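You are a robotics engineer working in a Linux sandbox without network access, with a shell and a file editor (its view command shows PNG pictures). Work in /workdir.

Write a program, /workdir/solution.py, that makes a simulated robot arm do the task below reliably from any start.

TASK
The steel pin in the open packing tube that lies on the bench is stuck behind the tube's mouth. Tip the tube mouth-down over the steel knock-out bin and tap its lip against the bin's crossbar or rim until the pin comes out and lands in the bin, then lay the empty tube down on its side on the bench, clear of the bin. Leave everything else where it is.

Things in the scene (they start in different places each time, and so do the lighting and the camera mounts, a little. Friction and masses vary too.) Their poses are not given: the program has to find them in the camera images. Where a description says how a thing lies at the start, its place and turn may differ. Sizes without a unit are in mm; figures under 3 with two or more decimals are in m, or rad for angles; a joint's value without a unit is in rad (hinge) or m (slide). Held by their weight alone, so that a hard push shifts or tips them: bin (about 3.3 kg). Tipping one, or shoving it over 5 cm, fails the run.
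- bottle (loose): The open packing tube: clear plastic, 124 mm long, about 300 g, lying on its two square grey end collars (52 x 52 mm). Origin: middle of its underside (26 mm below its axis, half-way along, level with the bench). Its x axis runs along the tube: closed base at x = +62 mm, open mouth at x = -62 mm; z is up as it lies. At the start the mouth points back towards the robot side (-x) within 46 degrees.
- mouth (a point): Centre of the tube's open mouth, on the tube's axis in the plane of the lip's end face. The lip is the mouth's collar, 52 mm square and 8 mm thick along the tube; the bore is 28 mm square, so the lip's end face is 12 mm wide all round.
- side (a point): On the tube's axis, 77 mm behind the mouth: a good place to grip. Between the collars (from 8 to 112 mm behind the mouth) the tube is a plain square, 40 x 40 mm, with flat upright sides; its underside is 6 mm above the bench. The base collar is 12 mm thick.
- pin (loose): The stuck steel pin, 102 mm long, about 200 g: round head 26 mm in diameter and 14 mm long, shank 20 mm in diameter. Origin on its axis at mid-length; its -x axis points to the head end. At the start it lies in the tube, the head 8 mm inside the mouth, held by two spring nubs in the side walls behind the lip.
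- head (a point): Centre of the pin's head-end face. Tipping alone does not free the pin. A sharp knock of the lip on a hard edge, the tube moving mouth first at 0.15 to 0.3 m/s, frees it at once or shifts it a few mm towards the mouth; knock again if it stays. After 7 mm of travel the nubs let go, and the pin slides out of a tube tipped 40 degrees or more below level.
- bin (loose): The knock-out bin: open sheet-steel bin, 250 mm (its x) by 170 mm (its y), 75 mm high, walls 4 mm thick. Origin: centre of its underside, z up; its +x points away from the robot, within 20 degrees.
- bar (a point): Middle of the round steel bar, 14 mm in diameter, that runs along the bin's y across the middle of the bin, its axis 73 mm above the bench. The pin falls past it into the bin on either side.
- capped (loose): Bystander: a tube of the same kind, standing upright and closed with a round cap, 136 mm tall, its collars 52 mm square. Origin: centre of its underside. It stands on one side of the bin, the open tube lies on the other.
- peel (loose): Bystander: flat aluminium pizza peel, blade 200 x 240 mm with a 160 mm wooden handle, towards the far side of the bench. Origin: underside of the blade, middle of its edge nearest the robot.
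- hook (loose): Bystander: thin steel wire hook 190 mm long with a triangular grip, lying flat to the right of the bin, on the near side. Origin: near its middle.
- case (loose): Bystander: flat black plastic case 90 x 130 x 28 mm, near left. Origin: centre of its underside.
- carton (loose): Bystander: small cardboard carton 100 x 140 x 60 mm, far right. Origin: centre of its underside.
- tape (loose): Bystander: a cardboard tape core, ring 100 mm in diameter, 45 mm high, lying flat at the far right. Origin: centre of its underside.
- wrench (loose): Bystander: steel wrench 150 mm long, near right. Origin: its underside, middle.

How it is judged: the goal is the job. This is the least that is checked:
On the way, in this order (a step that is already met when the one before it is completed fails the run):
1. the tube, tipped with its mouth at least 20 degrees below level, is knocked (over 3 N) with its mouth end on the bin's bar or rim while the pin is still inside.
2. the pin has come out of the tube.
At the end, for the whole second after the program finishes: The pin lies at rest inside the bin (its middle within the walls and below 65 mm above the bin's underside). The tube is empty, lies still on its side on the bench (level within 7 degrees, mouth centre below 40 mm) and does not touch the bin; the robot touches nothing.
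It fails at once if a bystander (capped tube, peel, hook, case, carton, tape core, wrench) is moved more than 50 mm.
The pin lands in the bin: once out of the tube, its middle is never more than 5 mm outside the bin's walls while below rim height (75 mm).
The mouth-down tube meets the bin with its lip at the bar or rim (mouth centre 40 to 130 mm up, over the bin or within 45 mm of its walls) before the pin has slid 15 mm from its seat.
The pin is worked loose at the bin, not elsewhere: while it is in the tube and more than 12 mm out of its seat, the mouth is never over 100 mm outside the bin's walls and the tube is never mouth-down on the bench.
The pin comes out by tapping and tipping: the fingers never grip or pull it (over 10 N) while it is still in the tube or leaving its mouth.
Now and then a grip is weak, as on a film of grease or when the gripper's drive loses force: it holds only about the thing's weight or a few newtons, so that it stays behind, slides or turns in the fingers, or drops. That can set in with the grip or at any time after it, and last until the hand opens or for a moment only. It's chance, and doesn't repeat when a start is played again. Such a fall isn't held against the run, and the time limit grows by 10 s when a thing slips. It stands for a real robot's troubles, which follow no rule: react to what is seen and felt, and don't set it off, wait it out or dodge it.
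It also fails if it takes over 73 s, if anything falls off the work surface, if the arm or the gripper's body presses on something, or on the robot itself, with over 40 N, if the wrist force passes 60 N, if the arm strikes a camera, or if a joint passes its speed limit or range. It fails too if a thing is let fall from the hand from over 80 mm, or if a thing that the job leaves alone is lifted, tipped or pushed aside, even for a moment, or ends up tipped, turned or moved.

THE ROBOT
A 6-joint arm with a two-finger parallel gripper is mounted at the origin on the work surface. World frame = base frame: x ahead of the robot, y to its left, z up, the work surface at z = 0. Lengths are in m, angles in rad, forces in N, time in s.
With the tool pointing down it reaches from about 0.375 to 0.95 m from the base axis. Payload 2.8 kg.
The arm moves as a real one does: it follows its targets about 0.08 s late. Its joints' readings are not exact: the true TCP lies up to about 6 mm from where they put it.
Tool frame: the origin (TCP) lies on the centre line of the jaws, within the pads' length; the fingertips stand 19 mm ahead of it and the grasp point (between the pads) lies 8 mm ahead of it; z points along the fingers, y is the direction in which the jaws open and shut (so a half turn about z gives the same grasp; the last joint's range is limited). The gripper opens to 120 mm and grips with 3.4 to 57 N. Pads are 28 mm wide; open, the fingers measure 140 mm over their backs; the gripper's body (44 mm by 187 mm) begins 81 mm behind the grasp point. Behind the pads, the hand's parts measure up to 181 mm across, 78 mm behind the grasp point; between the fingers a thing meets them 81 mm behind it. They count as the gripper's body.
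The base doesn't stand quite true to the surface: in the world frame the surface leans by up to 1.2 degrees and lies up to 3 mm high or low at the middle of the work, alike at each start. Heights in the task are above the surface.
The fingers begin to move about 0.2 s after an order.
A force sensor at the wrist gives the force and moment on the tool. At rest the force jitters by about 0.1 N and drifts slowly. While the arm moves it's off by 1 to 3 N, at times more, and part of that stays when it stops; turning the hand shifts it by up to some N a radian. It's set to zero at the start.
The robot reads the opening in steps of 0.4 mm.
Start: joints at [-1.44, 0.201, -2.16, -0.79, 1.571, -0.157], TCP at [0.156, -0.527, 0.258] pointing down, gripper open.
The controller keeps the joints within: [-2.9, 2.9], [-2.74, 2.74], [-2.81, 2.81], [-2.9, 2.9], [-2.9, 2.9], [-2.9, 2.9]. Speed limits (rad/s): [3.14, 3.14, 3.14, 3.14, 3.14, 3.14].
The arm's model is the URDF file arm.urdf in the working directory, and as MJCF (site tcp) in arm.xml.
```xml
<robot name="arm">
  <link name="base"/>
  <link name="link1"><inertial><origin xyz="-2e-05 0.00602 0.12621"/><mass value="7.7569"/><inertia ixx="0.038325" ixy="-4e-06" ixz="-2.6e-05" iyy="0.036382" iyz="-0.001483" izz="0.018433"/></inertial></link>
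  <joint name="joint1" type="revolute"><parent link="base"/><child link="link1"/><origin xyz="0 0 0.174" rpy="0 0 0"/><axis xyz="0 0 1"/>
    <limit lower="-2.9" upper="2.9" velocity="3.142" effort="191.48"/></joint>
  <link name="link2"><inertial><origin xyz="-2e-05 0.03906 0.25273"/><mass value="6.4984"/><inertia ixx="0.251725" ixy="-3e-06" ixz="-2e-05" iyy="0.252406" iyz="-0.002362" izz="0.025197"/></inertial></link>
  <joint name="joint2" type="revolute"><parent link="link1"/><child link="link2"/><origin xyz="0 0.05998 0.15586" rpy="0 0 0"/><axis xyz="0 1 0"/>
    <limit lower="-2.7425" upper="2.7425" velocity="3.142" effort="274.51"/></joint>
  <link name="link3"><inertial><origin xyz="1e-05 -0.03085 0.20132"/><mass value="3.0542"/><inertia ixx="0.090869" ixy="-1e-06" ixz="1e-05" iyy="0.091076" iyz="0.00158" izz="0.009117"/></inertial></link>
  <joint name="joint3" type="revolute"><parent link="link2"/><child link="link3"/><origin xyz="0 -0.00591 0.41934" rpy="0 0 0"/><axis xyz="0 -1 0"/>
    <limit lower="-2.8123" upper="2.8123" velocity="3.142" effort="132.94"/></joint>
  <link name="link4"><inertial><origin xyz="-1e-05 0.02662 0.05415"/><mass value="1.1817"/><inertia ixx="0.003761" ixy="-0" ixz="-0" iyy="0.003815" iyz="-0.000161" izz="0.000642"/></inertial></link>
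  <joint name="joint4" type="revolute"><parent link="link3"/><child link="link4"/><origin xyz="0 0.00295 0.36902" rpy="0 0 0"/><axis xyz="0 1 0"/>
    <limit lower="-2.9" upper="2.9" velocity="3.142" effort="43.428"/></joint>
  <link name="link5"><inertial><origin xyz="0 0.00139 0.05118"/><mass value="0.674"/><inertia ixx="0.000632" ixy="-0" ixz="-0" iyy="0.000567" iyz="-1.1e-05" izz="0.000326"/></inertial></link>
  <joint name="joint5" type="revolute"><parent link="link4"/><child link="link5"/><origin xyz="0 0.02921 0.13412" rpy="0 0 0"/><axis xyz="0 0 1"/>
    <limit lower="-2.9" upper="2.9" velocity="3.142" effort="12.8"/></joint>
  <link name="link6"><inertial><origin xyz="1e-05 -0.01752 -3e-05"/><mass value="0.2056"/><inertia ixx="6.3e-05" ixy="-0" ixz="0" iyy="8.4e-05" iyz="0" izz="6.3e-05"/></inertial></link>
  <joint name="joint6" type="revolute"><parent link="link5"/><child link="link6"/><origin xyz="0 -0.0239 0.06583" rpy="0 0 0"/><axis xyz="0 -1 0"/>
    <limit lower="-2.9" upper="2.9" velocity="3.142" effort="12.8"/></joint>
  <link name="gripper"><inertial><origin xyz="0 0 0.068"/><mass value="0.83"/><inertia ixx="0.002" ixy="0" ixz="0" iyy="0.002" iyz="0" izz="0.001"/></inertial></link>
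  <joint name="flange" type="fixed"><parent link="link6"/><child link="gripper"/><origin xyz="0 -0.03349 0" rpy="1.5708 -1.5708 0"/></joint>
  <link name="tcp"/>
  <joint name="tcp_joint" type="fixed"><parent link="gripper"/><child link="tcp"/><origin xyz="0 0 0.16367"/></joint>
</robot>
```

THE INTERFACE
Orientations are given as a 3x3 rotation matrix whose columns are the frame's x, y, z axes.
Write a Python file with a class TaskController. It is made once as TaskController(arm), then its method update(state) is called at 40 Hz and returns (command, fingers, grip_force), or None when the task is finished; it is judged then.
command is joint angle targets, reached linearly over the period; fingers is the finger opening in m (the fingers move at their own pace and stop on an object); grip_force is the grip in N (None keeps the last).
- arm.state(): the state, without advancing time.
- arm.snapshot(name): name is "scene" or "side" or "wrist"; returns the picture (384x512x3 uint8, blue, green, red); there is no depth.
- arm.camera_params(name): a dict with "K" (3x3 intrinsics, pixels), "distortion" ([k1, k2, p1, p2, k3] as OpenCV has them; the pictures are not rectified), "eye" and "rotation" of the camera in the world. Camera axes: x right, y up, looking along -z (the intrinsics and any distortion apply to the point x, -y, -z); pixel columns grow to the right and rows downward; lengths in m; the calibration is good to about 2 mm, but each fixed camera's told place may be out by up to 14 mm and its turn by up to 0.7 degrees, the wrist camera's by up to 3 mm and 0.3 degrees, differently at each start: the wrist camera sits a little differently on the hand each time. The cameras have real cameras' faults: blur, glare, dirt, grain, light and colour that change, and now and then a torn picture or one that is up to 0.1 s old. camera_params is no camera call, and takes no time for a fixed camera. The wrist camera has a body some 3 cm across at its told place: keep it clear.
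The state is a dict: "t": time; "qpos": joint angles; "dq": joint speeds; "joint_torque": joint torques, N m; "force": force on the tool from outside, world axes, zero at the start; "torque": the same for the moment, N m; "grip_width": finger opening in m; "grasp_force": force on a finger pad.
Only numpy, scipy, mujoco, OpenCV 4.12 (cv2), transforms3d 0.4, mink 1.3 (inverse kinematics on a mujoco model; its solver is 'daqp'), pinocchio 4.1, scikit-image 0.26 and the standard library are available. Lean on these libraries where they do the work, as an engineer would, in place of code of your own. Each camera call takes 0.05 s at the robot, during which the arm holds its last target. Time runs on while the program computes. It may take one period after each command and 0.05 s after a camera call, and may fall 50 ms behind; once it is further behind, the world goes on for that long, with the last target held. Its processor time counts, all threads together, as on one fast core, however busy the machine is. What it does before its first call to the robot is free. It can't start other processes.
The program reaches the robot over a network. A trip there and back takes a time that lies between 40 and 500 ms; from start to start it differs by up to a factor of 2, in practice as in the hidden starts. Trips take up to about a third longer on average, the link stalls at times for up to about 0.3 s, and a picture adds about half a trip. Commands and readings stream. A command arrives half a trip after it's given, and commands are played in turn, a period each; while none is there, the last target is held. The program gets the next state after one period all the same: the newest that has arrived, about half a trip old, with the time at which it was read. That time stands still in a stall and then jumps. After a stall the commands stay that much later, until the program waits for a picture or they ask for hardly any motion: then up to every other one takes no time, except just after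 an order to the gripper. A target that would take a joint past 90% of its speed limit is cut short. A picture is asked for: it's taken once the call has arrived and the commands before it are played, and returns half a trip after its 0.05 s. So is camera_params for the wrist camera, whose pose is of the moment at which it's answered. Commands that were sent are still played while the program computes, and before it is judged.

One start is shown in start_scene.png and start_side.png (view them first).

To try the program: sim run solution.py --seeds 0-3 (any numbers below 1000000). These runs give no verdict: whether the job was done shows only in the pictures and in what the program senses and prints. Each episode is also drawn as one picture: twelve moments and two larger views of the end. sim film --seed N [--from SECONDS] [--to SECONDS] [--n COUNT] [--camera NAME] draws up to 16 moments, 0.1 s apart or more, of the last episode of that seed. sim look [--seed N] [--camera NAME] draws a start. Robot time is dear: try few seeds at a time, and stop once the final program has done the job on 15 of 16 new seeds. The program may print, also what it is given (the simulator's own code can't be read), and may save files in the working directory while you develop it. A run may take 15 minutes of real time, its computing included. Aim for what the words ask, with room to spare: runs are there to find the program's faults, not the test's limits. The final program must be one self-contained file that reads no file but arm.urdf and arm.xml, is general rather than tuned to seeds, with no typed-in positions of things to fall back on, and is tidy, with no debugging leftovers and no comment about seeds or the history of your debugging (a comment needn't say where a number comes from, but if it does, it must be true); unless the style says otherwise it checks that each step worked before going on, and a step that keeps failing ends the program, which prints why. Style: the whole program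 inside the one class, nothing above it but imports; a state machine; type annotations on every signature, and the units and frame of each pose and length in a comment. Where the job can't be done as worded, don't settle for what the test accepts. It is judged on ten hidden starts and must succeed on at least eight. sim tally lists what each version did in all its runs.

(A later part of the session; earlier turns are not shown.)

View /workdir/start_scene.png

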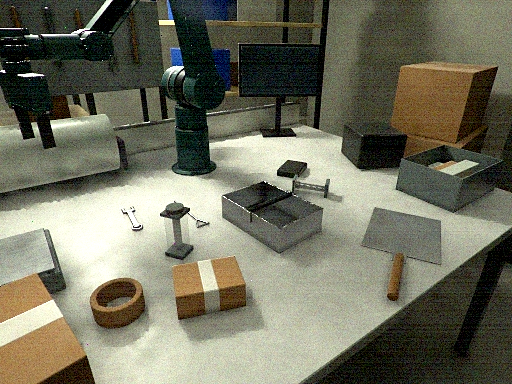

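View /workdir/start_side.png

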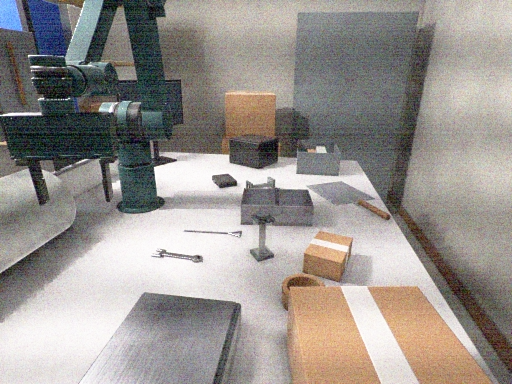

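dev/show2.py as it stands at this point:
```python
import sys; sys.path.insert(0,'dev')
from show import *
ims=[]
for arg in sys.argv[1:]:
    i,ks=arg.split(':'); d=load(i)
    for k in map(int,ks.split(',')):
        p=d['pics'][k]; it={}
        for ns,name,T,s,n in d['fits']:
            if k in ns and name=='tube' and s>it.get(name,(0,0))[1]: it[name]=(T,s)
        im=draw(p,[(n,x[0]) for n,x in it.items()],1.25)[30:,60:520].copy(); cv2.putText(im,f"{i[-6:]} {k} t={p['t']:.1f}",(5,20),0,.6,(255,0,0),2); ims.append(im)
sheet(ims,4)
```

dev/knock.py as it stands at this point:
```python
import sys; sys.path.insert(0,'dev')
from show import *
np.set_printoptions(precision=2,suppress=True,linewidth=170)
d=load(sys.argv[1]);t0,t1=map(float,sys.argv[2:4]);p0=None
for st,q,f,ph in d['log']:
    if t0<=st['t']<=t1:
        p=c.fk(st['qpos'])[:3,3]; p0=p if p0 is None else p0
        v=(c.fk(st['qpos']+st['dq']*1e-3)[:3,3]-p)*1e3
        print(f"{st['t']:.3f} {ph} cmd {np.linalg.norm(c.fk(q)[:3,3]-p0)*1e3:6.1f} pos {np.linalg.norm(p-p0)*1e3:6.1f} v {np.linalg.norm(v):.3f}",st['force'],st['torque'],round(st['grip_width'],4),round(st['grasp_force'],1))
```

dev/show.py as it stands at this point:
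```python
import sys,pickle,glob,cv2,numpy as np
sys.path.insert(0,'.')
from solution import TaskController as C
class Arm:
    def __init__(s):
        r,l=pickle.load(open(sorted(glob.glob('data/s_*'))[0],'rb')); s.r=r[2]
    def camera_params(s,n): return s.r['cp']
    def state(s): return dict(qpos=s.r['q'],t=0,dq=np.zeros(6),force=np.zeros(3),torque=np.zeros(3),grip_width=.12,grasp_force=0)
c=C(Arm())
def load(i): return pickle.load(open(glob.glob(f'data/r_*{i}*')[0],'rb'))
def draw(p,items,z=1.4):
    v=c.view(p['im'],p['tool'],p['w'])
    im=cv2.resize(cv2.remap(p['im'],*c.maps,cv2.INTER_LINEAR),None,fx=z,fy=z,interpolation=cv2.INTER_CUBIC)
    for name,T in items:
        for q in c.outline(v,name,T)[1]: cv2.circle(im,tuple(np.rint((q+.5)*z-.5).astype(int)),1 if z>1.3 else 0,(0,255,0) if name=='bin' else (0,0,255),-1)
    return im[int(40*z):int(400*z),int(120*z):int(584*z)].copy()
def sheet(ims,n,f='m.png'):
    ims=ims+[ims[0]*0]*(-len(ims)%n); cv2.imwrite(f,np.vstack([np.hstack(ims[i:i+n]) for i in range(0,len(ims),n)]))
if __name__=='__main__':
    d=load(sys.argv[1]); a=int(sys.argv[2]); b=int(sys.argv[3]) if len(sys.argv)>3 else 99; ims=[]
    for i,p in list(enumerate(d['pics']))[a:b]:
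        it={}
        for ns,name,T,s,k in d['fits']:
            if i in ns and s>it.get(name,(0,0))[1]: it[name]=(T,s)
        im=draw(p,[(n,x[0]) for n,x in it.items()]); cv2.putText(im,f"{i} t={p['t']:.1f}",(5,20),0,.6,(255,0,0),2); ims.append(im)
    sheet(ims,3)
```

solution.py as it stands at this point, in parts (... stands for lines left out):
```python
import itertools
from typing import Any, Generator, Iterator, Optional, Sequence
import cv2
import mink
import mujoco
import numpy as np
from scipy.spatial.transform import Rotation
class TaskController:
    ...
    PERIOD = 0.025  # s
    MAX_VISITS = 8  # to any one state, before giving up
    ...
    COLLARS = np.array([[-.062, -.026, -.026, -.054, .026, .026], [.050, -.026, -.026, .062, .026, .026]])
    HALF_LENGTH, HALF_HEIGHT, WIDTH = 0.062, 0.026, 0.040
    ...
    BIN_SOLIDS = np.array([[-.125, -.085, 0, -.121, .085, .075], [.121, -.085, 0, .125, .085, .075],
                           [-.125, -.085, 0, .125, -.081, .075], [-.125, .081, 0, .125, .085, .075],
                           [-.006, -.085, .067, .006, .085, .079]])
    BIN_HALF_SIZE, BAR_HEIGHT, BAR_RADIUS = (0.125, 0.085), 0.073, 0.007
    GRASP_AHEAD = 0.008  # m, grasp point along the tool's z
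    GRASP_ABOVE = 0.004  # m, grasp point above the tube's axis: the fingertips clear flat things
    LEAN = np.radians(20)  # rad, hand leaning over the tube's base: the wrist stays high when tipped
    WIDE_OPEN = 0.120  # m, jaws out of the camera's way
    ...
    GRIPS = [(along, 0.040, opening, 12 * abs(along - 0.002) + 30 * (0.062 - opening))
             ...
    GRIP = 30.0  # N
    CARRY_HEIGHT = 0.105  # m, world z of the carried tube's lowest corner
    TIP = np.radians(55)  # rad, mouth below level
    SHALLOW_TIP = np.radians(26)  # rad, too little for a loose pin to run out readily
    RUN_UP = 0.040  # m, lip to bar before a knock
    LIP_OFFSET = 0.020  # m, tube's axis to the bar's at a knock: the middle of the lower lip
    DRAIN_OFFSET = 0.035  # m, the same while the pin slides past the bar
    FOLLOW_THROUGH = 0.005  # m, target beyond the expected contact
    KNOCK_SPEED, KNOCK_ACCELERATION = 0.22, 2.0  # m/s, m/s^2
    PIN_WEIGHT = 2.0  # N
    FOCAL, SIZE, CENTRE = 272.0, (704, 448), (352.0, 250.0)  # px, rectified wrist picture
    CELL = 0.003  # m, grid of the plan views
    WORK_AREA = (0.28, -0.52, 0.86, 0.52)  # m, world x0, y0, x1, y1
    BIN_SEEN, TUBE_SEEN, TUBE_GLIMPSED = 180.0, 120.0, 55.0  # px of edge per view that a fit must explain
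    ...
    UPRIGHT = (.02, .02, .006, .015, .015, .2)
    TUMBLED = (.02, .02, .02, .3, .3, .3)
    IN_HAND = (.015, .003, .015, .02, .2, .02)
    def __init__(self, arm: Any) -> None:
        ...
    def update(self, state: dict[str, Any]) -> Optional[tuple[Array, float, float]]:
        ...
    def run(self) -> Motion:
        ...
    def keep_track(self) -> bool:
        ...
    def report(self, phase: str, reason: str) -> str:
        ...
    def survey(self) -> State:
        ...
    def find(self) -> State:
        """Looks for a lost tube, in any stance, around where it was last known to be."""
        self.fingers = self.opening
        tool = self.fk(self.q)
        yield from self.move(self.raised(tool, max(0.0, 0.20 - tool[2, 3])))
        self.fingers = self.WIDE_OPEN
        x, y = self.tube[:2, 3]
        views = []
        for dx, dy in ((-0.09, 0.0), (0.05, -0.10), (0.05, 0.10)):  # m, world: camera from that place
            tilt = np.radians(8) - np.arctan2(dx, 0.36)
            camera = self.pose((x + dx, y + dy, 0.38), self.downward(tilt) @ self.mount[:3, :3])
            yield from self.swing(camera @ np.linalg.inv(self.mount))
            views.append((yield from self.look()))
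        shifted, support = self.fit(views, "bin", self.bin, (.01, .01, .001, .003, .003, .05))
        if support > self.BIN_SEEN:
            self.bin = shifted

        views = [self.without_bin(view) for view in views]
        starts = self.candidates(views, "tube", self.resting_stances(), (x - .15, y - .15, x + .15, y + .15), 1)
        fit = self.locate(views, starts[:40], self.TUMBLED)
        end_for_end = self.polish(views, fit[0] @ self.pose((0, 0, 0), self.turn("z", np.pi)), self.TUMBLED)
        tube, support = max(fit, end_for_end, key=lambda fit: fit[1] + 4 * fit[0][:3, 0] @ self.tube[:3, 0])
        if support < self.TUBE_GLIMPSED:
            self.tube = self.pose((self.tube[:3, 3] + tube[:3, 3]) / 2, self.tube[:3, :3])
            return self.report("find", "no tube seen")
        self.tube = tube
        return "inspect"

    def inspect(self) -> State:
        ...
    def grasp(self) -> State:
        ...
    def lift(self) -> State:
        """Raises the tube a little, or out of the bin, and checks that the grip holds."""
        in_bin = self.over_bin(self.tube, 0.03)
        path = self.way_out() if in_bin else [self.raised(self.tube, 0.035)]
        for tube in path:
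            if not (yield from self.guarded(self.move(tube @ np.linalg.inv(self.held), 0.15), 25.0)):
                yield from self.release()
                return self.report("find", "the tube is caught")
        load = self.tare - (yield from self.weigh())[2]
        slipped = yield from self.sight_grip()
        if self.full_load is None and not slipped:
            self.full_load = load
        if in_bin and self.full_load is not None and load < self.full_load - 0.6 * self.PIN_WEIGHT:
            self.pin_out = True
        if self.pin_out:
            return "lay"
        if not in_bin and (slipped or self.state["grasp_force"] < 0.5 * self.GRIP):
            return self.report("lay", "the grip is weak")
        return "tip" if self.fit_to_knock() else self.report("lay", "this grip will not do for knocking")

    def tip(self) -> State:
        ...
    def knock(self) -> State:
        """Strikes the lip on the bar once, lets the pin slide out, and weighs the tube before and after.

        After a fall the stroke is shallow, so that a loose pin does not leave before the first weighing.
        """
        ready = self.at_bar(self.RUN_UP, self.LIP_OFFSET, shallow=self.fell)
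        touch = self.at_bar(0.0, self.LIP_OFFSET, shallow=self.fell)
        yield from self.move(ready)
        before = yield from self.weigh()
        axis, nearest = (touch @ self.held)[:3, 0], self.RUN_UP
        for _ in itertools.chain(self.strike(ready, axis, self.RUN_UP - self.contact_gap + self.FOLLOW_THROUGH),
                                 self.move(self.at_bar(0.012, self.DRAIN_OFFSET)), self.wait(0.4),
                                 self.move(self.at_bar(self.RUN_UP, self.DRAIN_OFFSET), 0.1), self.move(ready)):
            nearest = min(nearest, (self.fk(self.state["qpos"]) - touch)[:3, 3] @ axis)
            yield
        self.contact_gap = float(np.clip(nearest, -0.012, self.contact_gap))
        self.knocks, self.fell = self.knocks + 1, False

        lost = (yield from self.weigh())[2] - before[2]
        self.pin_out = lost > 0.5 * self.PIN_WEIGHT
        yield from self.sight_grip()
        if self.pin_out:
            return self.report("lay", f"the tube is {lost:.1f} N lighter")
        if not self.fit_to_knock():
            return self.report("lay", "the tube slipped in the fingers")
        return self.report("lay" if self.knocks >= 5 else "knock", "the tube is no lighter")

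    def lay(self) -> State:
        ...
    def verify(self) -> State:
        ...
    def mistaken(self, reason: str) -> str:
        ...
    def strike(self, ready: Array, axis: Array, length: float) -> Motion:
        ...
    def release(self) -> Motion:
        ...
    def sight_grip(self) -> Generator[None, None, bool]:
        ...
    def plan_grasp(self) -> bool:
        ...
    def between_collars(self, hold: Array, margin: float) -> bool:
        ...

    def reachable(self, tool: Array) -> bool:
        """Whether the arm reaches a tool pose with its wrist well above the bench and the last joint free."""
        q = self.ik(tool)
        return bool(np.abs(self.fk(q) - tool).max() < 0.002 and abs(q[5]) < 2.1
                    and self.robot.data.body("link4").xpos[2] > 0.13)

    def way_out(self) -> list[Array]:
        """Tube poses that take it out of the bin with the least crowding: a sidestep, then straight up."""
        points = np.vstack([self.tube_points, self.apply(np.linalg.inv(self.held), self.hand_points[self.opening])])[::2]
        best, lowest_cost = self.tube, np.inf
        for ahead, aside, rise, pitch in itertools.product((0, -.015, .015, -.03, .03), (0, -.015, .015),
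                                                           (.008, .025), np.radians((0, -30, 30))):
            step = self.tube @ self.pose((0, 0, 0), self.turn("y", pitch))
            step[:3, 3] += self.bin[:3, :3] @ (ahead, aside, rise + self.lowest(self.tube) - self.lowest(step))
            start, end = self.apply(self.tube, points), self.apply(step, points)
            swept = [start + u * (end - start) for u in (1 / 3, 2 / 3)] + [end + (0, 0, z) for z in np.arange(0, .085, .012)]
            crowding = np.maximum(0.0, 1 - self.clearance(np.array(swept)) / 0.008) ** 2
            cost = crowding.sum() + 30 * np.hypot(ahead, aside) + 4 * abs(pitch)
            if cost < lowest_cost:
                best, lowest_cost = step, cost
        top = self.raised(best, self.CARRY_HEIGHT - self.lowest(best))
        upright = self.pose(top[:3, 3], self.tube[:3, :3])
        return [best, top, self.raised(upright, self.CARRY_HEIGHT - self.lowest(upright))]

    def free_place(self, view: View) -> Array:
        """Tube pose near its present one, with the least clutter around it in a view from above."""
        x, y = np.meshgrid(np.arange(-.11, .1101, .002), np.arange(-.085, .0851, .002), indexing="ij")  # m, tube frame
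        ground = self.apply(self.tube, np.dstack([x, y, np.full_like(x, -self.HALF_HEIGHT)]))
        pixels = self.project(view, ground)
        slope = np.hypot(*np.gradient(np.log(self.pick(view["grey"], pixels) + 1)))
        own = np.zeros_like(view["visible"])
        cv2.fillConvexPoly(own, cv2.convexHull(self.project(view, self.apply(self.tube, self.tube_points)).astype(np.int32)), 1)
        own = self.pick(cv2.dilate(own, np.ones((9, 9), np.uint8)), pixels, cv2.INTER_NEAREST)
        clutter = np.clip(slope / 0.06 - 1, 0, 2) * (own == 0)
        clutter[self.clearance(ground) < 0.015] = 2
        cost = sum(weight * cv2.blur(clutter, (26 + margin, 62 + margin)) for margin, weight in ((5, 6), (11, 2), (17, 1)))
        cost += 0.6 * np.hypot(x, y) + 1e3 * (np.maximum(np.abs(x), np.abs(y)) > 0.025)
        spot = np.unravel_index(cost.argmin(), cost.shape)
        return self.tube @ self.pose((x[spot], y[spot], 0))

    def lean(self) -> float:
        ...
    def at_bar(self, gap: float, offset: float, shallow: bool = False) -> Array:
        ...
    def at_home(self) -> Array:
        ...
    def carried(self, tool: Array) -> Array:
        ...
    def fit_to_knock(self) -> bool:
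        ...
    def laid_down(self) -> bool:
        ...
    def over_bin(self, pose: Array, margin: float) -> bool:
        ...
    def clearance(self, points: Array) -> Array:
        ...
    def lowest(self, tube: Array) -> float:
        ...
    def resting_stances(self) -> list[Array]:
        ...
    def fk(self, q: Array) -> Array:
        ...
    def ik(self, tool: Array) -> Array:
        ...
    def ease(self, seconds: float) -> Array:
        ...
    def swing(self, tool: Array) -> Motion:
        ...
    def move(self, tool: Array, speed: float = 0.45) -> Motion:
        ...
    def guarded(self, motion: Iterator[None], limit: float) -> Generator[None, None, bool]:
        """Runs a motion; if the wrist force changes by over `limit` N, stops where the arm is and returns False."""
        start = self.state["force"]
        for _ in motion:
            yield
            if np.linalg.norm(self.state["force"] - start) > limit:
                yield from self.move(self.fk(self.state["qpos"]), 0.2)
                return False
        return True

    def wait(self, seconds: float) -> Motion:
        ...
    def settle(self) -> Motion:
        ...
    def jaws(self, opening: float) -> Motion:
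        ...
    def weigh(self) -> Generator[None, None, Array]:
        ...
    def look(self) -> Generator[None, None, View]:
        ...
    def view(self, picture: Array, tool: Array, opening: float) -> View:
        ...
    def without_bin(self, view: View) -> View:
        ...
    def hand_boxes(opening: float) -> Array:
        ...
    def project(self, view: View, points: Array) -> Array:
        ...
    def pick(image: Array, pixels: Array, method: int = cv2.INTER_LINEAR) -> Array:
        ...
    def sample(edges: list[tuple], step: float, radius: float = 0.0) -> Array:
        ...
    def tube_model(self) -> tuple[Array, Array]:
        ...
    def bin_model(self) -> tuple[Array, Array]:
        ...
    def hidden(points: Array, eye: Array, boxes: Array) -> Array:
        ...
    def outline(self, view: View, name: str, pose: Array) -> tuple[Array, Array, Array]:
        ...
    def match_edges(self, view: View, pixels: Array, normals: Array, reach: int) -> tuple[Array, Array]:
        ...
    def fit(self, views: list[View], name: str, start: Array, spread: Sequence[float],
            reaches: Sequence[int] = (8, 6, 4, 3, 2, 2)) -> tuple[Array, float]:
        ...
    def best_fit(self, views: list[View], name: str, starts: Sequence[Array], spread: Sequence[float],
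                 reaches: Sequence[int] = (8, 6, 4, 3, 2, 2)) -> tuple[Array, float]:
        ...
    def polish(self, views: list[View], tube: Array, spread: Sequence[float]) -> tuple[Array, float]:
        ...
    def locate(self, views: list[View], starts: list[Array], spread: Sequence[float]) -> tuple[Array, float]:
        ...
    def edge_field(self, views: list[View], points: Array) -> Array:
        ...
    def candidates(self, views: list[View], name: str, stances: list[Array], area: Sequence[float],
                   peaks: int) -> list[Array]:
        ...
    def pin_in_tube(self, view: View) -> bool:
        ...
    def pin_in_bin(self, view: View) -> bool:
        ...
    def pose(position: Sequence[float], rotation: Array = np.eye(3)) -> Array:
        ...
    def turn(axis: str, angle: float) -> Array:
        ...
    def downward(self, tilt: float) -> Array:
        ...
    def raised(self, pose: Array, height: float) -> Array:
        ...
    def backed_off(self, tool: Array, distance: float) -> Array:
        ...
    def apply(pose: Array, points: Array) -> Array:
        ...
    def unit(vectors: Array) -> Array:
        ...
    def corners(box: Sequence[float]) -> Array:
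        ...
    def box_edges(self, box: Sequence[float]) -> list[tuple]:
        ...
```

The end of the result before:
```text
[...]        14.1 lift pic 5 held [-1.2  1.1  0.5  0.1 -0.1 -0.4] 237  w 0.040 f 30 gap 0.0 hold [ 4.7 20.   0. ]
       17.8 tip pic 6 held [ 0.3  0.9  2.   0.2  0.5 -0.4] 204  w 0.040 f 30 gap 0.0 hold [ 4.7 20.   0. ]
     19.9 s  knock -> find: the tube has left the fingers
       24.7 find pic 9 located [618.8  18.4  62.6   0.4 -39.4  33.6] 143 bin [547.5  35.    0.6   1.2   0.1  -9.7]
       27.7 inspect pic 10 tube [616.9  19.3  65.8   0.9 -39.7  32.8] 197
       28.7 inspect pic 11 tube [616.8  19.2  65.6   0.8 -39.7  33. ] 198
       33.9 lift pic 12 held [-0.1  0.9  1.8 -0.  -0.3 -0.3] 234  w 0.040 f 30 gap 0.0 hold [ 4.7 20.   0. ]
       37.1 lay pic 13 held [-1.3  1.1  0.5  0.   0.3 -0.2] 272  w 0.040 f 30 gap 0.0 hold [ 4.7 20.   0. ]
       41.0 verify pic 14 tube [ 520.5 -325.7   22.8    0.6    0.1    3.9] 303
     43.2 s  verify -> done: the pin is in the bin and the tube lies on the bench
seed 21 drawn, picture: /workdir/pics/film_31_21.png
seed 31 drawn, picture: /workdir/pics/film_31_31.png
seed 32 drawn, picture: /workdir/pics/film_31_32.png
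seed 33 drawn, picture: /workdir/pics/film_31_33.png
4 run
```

```bash
cd /workdir; python dev/show2.py 59.8_1.2118:6,9,10,11,12,13,17,23; python dev/knock.py 59.8_1.2118 28.5 31 | awk 'NR%3==0'; python -c "
import sys; sys.path.insert(0,'dev')
from show import *
d=load('59.8_1.2118')
for st,q,f,ph in d['log'][::8]:
  if f==0: print(round(st['t'],1),ph,round(st['grip_width'],4),round(st['grasp_force']),st['force'].round(0),end=' | ')
"
```

View /workdir/m.png

```text
28.567 grasp cmd    2.6 pos    1.6 v 0.023 [-1.46  0.84 -0.54] [-0.07 -0.28  0.04] 0.0621 0.0
28.642 grasp cmd    2.6 pos    2.4 v 0.002 [-1.66  0.35  0.06] [-0.05 -0.28  0.03] 0.0621 0.0
28.700 grasp cmd    2.6 pos    2.2 v 0.008 [-1.33  0.16  0.36] [-0.06 -0.28  0.03] 0.0621 0.0
28.758 grasp cmd    2.6 pos    2.1 v 0.002 [-1.05  0.31  0.59] [-0.06 -0.29  0.03] 0.0621 0.0
28.875 grasp cmd    2.6 pos    2.2 v 0.005 [-1.28  0.29  0.05] [-0.07 -0.29  0.03] 0.0621 0.0
28.917 grasp cmd    2.6 pos    2.1 v 0.001 [-1.35  0.25  0.36] [-0.07 -0.28  0.03] 0.0621 0.0
29.000 grasp cmd    2.6 pos    2.2 v 0.004 [-0.94  0.38 -0.03] [-0.07 -0.3   0.03] 0.0621 0.0
29.100 grasp cmd    2.6 pos    2.7 v 0.004 [-1.32  0.52  0.45] [-0.06 -0.28  0.02] 0.0621 0.0
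29.158 grasp cmd    2.6 pos    2.7 v 0.003 [-1.26  0.22  0.23] [-0.07 -0.27  0.03] 0.0586 0.0
29.225 grasp cmd    2.6 pos    2.6 v 0.002 [-1.25  0.36  0.4 ] [-0.07 -0.29  0.02] 0.0444 0.0
29.367 lift cmd    3.0 pos    2.6 v 0.001 [-1.74 -0.25  0.77] [-0.11 -0.22  0.04] 0.0401 29.9
29.450 lift cmd    9.8 pos    2.6 v 0.000 [-1.53 -0.28  0.7 ] [-0.11 -0.23  0.05] 0.0401 29.9
29.492 lift cmd   16.0 pos    2.6 v 0.001 [-1.59 -0.3   0.74] [-0.09 -0.23  0.05] 0.0401 29.9
29.600 lift cmd   16.7 pos    2.8 v 0.026 [ 2.89 -0.86  4.41] [-0.17 -0.65  0.03] 0.0401 29.9
29.658 lift cmd   16.9 pos    6.9 v 0.151 [ 3.43 -1.27 -1.07] [-0.22 -0.91  0.01] 0.0401 29.9
29.750 lift cmd   17.6 pos   18.2 v 0.089 [-2.13  0.86 -5.41] [-0.08 -0.56 -0.01] 0.0401 29.9
29.825 lift cmd   19.4 pos   20.4 v 0.045 [-2.52  1.19 -4.75] [-0.12 -0.54  0.01] 0.0401 29.9
29.892 lift cmd   23.1 pos   18.5 v 0.030 [-1.36  0.74 -3.88] [-0.22 -0.75  0.03] 0.0401 29.9
29.975 lift cmd   29.0 pos   18.9 v 0.016 [-1.49  1.09 -5.65] [-0.15 -0.67  0.01] 0.0401 29.9
30.033 lift cmd   37.1 pos   18.6 v 0.065 [-2.6   0.34 -5.63] [-0.16 -0.64  0.01] 0.0401 29.9
30.108 lift cmd   46.7 pos   19.8 v 0.079 [-1.76 -1.47 -5.08] [-0.21 -0.75  0.03] 0.0401 29.9
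30.192 lift cmd   53.5 pos   24.5 v 0.070 [  4.     0.03 -21.22] [-0.56 -3.04 -0.01] 0.0398 30.0
30.275 lift cmd   49.7 pos   31.7 v 0.125 [ -0.88  -0.28 -20.  ] [-0.51 -2.27  0.04] 0.0398 30.0
30.350 lift cmd   39.8 pos   40.2 v 0.160 [  2.35  -1.17 -21.77] [-0.55 -2.75  0.06] 0.0398 30.0
30.400 lift cmd   29.7 pos   47.2 v 0.185 [  3.45  -2.28 -19.01] [-0.66 -2.73  0.12] 0.0398 30.0
30.483 lift cmd   25.0 pos   56.5 v 0.080 [ 4.54 -1.37 -5.29] [-0.42 -1.71  0.07] 0.0398 30.2
30.558 lift cmd   24.5 pos   54.2 v 0.111 [-3.3  -1.62 -0.96] [-0.14 -0.11  0.07] 0.0398 30.1
30.642 lift cmd   24.5 pos   41.7 v 0.185 [-1.55 -0.53 -2.06] [-0.1  -0.58  0.02] 0.0398 30.1
30.725 lift cmd   24.5 pos   33.2 v 0.023 [-12.22  -0.24  54.33] [1.15 5.25 0.14] 0.0398 30.0
30.800 lift cmd   24.5 pos   32.5 v 0.013 [-16.24   0.84  52.39] [0.96 5.88 0.29] 0.0398 30.0
30.875 lift cmd   24.5 pos   32.1 v 0.001 [-11.96   0.59  44.26] [0.97 4.65 0.17] 0.0398 30.0
30.942 lift cmd   24.5 pos   32.0 v 0.001 [-12.15   0.67  44.95] [1.01 4.78 0.15] 0.0398 30.0
31.000 lift cmd   24.5 pos   27.0 v 0.235 [-2.76 -0.69 -0.85] [-0.05 -0.3   0.02] 0.0479 0.0
11.9 grasp 0.0621 0 [-1.  1.  0.] | 12.1 grasp 0.0621 0 [-1.  0.  0.] | 12.3 grasp 0.0465 0 [-1.  1.  0.] | 12.5 lift 0.0401 30 [-1.  1. -0.] | 12.7 lift 0.0401 10 [-1.  1.  0.] | 12.9 lift 0.0398 30 [-0.  1. -5.] | 13.1 lift 0.0398 30 [-1.  1. -6.] | 13.3 lift 0.0398 30 [-1.  0. -5.] | 13.5 lift 0.0398 30 [-1.  1. -6.] | 14.0 tip 0.0398 30 [-1.  1. -6.] | 14.2 tip 0.0398 30 [-1.  1. -5.] | 14.4 tip 0.0398 30 [ -2.   1. -10.] | 14.6 tip 0.0398 30 [-1.  1. -4.] | 14.8 tip 0.0398 30 [-3. -0. -7.] | 15.0 tip 0.0398 30 [-2.  2. -6.] | 15.2 tip 0.0398 30 [-3.  3. -5.] | 15.3 tip 0.0398 30 [-2.  2. -8.] | 15.6 tip 0.0398 30 [-1. -1. -8.] | 15.8 tip 0.0398 30 [ 1.  1. -4.] | 16.0 tip 0.0398 30 [-1. -0. -6.] | 16.2 tip 0.0398 30 [-1.  1. -9.] | 16.4 tip 0.0415 0 [ 1. -1. -1.] | 16.6 tip 0.043 0 [ 0. -0.  0.] | 16.8 tip 0.043 0 [-1. -1. -0.] | 28.8 grasp 0.0621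 0 [-1.  0. -0.] | 29.0 grasp 0.0621 0 [-1.  0. -0.] | 29.2 grasp 0.0504 0 [-1.  0.  0.] | 29.5 lift 0.0401 30 [-2. -0.  1.] | 29.7 lift 0.0401 30 [ 3. -1. -1.] | 29.9 lift 0.0401 30 [-2.  1. -4.] | 30.1 lift 0.0401 30 [-2. -0. -5.] | 30.3 lift 0.0398 30 [ -1.  -0. -20.] | 30.5 lift 0.0398 30 [  4.  -2. -10.] | 56.9 grasp 0.0621 0 [-1.  0.  0.] | 57.0 grasp 0.0621 0 [-1.  0.  0.] | 57.2 grasp 0.0522 0 [-1.  0.  0.] | 57.5 lift 0.0401 30 [-1.  0.  1.] | 57.7 lift 0.0401 30 [ 3. -0.  6.] | 57.9 lift 0.0401 30 [ 6. -3. -3.] | 58.1 lift 0.0401 30 [-0.  0. -5.] | 58.3 lift 0.0401 30 [-1. -0. -3.] | 58.5 lift 0.0398 30 [ -0.   1. -17.] | 58.7 lift 0.0398 42 [  2.   1. -37.] | 58.9 lift 0.0398 41 [ -6.   0. -31.] | 72.5 grasp 0.0621 0 [-1.  0.  0.] | 72.7 grasp 0.0621 0 [-0.  0.  0.] | 72.9 lift 0.0398 30 [-1.  1.  1.] | 73.1 lift 0.0398 30 [-1. -0.  1.] | 73.3 lift 0.0398 30 [-0.  0. -6.] | 73.5 lift 0.0398 30 [ 1.  0. -2.] | 73.7 lift 0.0398 30 [ 0.  0. -4.] | 73.9 lift 0.0398 30 [ 1.  0. -4.] | 74.1 lift 0.0398 30 [-0.  0. -5.] | 74.3 lift 0.0398 30 [ 0. -1. -4.] | 74.5 lift 0.0398 30 [ 1. -0. -5.] | 74.7 lift 0.0398 30 [ 2.  0. -4.] | 74.9 lift 0.0398 30 [ 1. -1. -2.] | 75.1 lift 0.0398 30 [ 1.  0. -3.] | 75.3 lift 0.0398 30 [ 0.  1. -3.] | 75.5 lift 0.0398 30 [-0. -2. -3.] | 75.7 lift 0.0398 30 [-0. -0. -4.] | 75.9 lift 0.0398 30 [ 0.  0. -3.] | 76.1 lift 0.0398 30 [-0. -0. -5.] | 76.3 lift 0.0398 30 [-1.  0. -4.] | 76.5 lift 0.0398 30 [-1.  0. -4.] | 77.0 lay 0.0398 30 [-0.  0. -4.] | 77.2 lay 0.0398 30 [-0.  0. -4.] | 77.4 lay 0.0398 30 [ 1.  1. -3.] | 77.5 lay 0.0398 30 [-0.  1. -4.] | 77.8 lay 0.0398 30 [ 2.  0. -3.] | 78.0 lay 0.0398 30 [-3. -3. -5.] | 78.1 lay 0.0398 30 [-0. -0. -1.] | 78.4 lay 0.0398 30 [-3.  5. -1.] | 78.6 lay 0.0398 30 [-2.  1. -5.] | 78.8 lay 0.0398 30 [-1.  0. -4.] | 79.0 lay 0.0398 30 [ 0.  1. -2.] | 79.2 lay 0.0398 30 [-2.  1. -7.] | 79.4 lay 0.0398 30 [-0.  1. -2.] | 79.9 lay 0.0398 30 [-1.  1. -4.] | 80.1 lay 0.0398 30 [-1.  0. -3.] | 80.3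 lay 0.0398 30 [ 1.  2. -1.] | 80.5 lay 0.0398 30 [-1.  1. -5.] | 80.7 lay 0.0398 30 [-2.  0. -4.] | 80.9 lay 0.0398 30 [ 0.  1. -3.] | 81.1 lay 0.0398 30 [-0.  0. -3.] |
```

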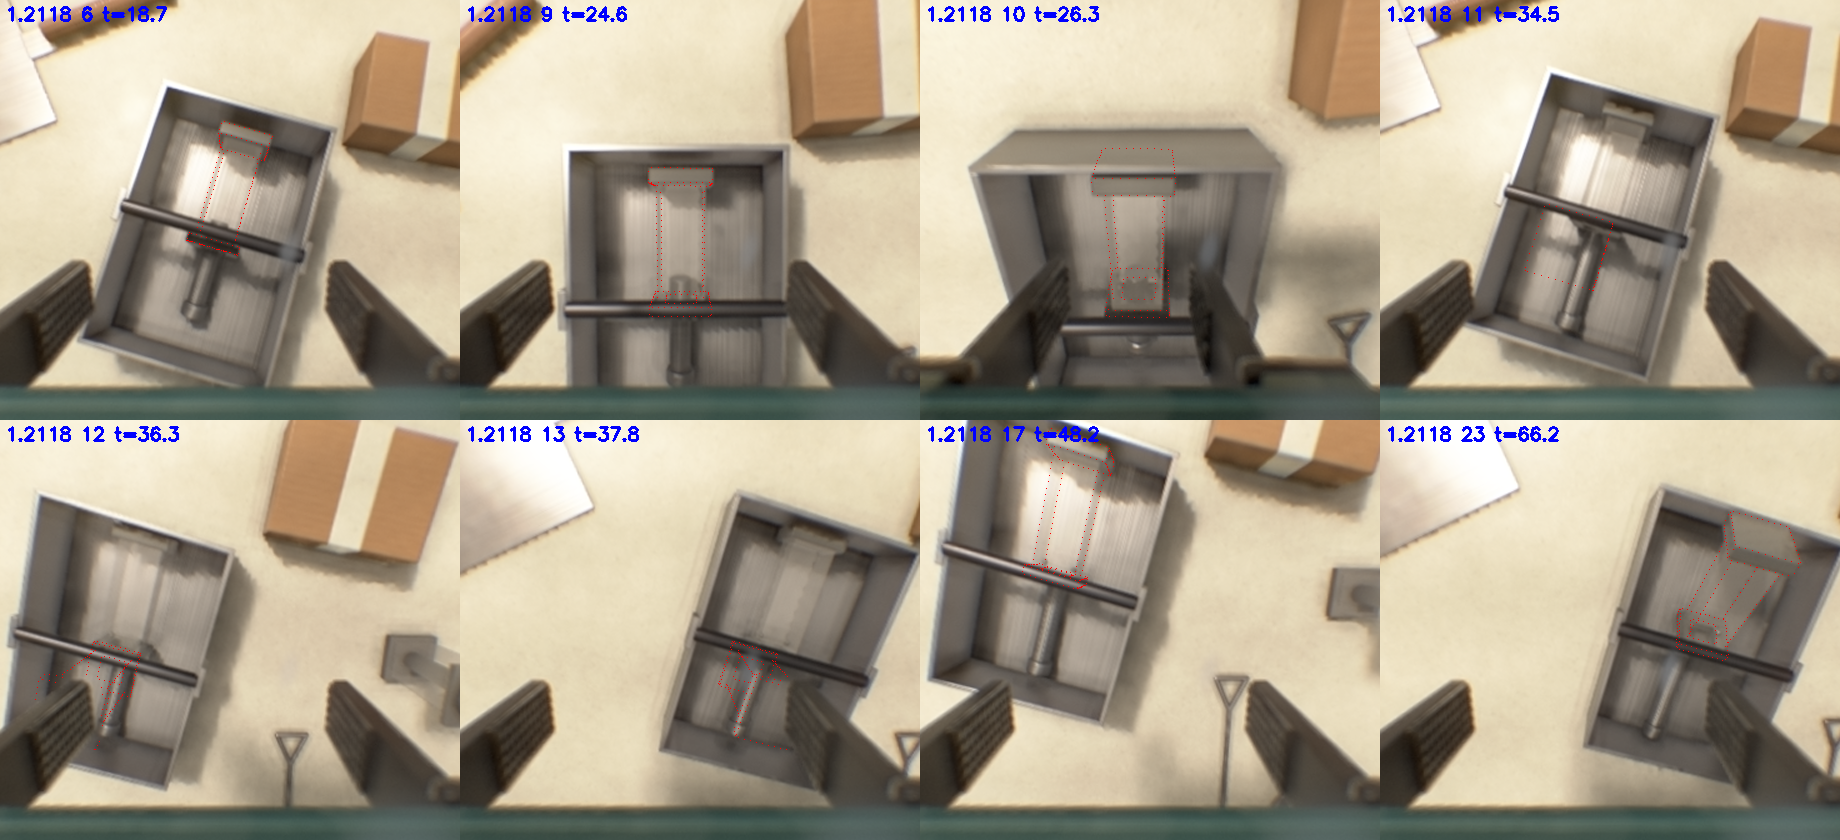

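```bash
cd /workdir; python - <<'E'
s=open('solution.py').read()
def rep(a,b,n=1):
    global s
    assert s.count(a)==n,(s.count(a),a)
    s=s.replace(a,b)
def between(a,b,new):
    global s
    i=s.index(a); j=s.index(b,i); s=s[:i]+new+s[j:]
rep('''                yield from self.move(self.fk(self.state["qpos"]), 0.2)
''','')
rep("if the wrist force changes by over `limit` N, stops where the arm is and returns False.","breaks it off and returns False if the wrist force changes by over `limit` N.")
rep("self.move(tube @ np.linalg.inv(self.held), 0.15), 25.0)","self.move(tube @ np.linalg.inv(self.held), 0.10), 22.0)")
rep("fit = self.locate(views, starts[:40], self.TUMBLED)","fit = self.locate(views, [self.tube] + starts[:50], self.TUMBLED)")
rep('''        self.contact_gap = float(np.clip(nearest, -0.012, self.contact_gap))
''','''        if not self.fell:
            self.contact_gap = float(np.clip(nearest, -0.012, self.contact_gap))
''')
between("    def way_out(","    def free_place(",'''    def way_out(self) -> list[Array]:
        """Tube poses that take it out of the bin with the least crowding: pitch, sidestep, straight up."""
        hand = self.apply(np.linalg.inv(self.held), self.hand_points[self.opening])
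        points = np.vstack([self.tube_points, hand[::3]])  # m, tube frame
        options = []
        for pitch in np.radians((0, -42, 42)):
            pitched = self.tube @ self.pose((0, 0, 0), self.turn("y", pitch))
            pitched[:3, 3] -= np.sign(pitch) * 0.010 * self.tube[:3, 0]
            pitched = self.raised(pitched, 0.004 + self.lowest(self.tube) - self.lowest(pitched))
            first = self.crowding(points, self.tube, pitched) + 4 * abs(pitch)
            for shift in itertools.product((0, -.015, .015, -.03, .03), (0, -.015, .015), (.008, .025)):  # m, bin frame
                aside = self.pose(self.bin[:3, :3] @ shift) @ pitched
                top = self.raised(aside, max(0.0, self.CARRY_HEIGHT - self.lowest(aside)))
                cost = first + self.crowding(points, pitched, aside) + self.crowding(points, aside, top)
                options.append((cost + 30 * np.linalg.norm(shift), [pitched, aside, top]))
        path = min(options, key=lambda option: option[0])[1]
        restored = self.pose(path[-1][:3, 3], self.tube[:3, :3])  # turned as when the hand was weighed empty
        return path + [self.raised(restored, self.CARRY_HEIGHT - self.lowest(restored))]

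    def crowding(self, points: Array, start: Array, end: Array) -> float:
        """How much a body's points (m, its own frame) come within 8 mm of the bin between two poses."""
        first, last = self.apply(start, points), self.apply(end, points)
        count = int(np.abs(last - first).max() / 0.010) + 1
        swept = np.linspace(first, last, count + 1)[1:]
        return float((np.maximum(0.0, 1 - self.clearance(swept) / 0.008) ** 2).sum())

''')
open('solution.py','w').write(s)
E
cat > dev/wo.py <<'E'
import sys,time; sys.path.insert(0,'dev')
from show import *
from scipy.spatial.transform import Rotation as R
np.set_printoptions(precision=1,suppress=True,linewidth=200)
def sh(T): return np.round(np.r_[T[:3,3]*1000,R.from_matrix(T[:3,:3]).as_euler('xyz',degrees=True)],0)
P=lambda a:c.pose(np.array(a[:3])/1e3,R.from_euler('xyz',a[3:],degrees=True).as_matrix())
for b,t in (([607.2,-22.5,.4,.6,.2,-16],[652.7,-39.9,28,0,-1,-16.5]),([607,-22.5,.4,.5,.1,-16.3],[663.2,-87.9,63,.8,-38.8,-37.3]),([526.9,122,1.9,1,-.5,-7],[594.7,112.2,69,1.4,-39.5,8.7]),([600,0,0,0,0,0],[660,0,30,0,0,90]),([600,0,0,0,0,0],[693,0,30,0,0,90]),([600,0,0,0,0,0],[660,0,66,0,-90,10]),([600,0,0,0,0,0],[500,250,26,0,0,170])):
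    c.bin=P(b);c.tube=P(t);c.q=np.array([0,.2,-2,-.6,1.57,0]);t0=time.process_time();ok=c.plan_grasp();t1=time.process_time()
    print(t,ok,sh(c.hold),c.opening,round(t1-t0,2))
    if ok:
        c.held=np.linalg.inv(c.hold);p=c.way_out();pts=c.tube_points
        print('   ',[sh(np.linalg.inv(c.bin)@x)[[0,1,2,4]] for x in p],[round(c.crowding(pts,a,b),1) for a,b in zip([c.tube]+p,p)],round(time.process_time()-t1,2),c.fit_to_knock())
E
OMP_NUM_THREADS=1 python dev/wo.py
```

```text
[652.7, -39.9, 28, 0, -1, -16.5] True [  5.   0.  12. 180.  20.   0.] 0.062 0.06
    [array([ 58.,  -4.,  66., -43.]), array([ 88.,  -4.,  91., -43.]), array([ 88.,  -3., 166., -43.]), array([ 88.,  -3., 132.,  -1.])] [16.8, 0.0, 0.0, 0.0] 0.1 True
[663.2, -87.9, 63, 0.8, -38.8, -37.3] True [ 59.   0.  12. 180.  20.   0.] 0.07 0.05
    [array([ 72., -46.,  67., -39.]), array([ 87., -31.,  92., -39.]), array([ 87., -31., 164., -39.]), array([ 87., -31., 164., -39.])] [4.9, 0.2, 0.0, 0.0] 0.09 True
[594.7, 112.2, 69, 1.4, -39.5, 8.7] True [  5.   0.  12. 180.  20.   0.] 0.062 0.05
    [array([ 69.,  -0.,  71., -39.]), array([ 84.,  -0.,  79., -39.]), array([ 85.,   1., 162., -39.]), array([ 85.,   1., 162., -39.])] [0.2, 0.7, 0.0, 0.0] 0.09 True
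[660, 0, 30, 0, 0, 90] True [  5.   0.  12. 180.  20.   0.] 0.062 0.05
    [array([60.,  0., 34.,  0.]), array([60.,  0., 42.,  0.]), array([ 60.,   0., 131.,   0.]), array([ 60.,   0., 131.,   0.])] [0.0, 0.0, 0.0, 0.0] 0.09 True
[693, 0, 30, 0, 0, 90] True [ 56.   0.  12. 180.   0.   0.] 0.07 0.05
    [array([93.,  0., 34.,  0.]), array([63.,  0., 59.,  0.]), array([ 63.,   0., 131.,   0.]), array([ 63.,   0., 131.,   0.])] [28.4, 0.0, 0.0, 0.0] 0.09 True
[660, 0, 66, 0, -90, 10] True [ 19.   0.  11. 180.  35.   0.] 0.062 0.05
    [array([ 60.,   0.,  70., -90.]), array([ 60.,   0.,  78., -90.]), array([ 60.,   0., 167., -90.]), array([ 60.,   0., 167., -90.])] [0.0, 0.0, 0.0, 0.0] 0.1 True
[500, 250, 26, 0, 0, 170] True [   5.    0.   12. -180.  -20. -180.] 0.062 0.08
    [array([-100.,  250.,   30.,    0.]), array([-100.,  250.,   38.,    0.]), array([-100.,  250.,  131.,    0.]), array([-100.,  250.,  131.,    0.])] [0.0, 0.0, 0.0, 0.0] 0.1 True
<sys>:0: UserWarning: Gimbal lock detected. Setting third angle to zero since it is not possible to uniquely determine all angles.
```

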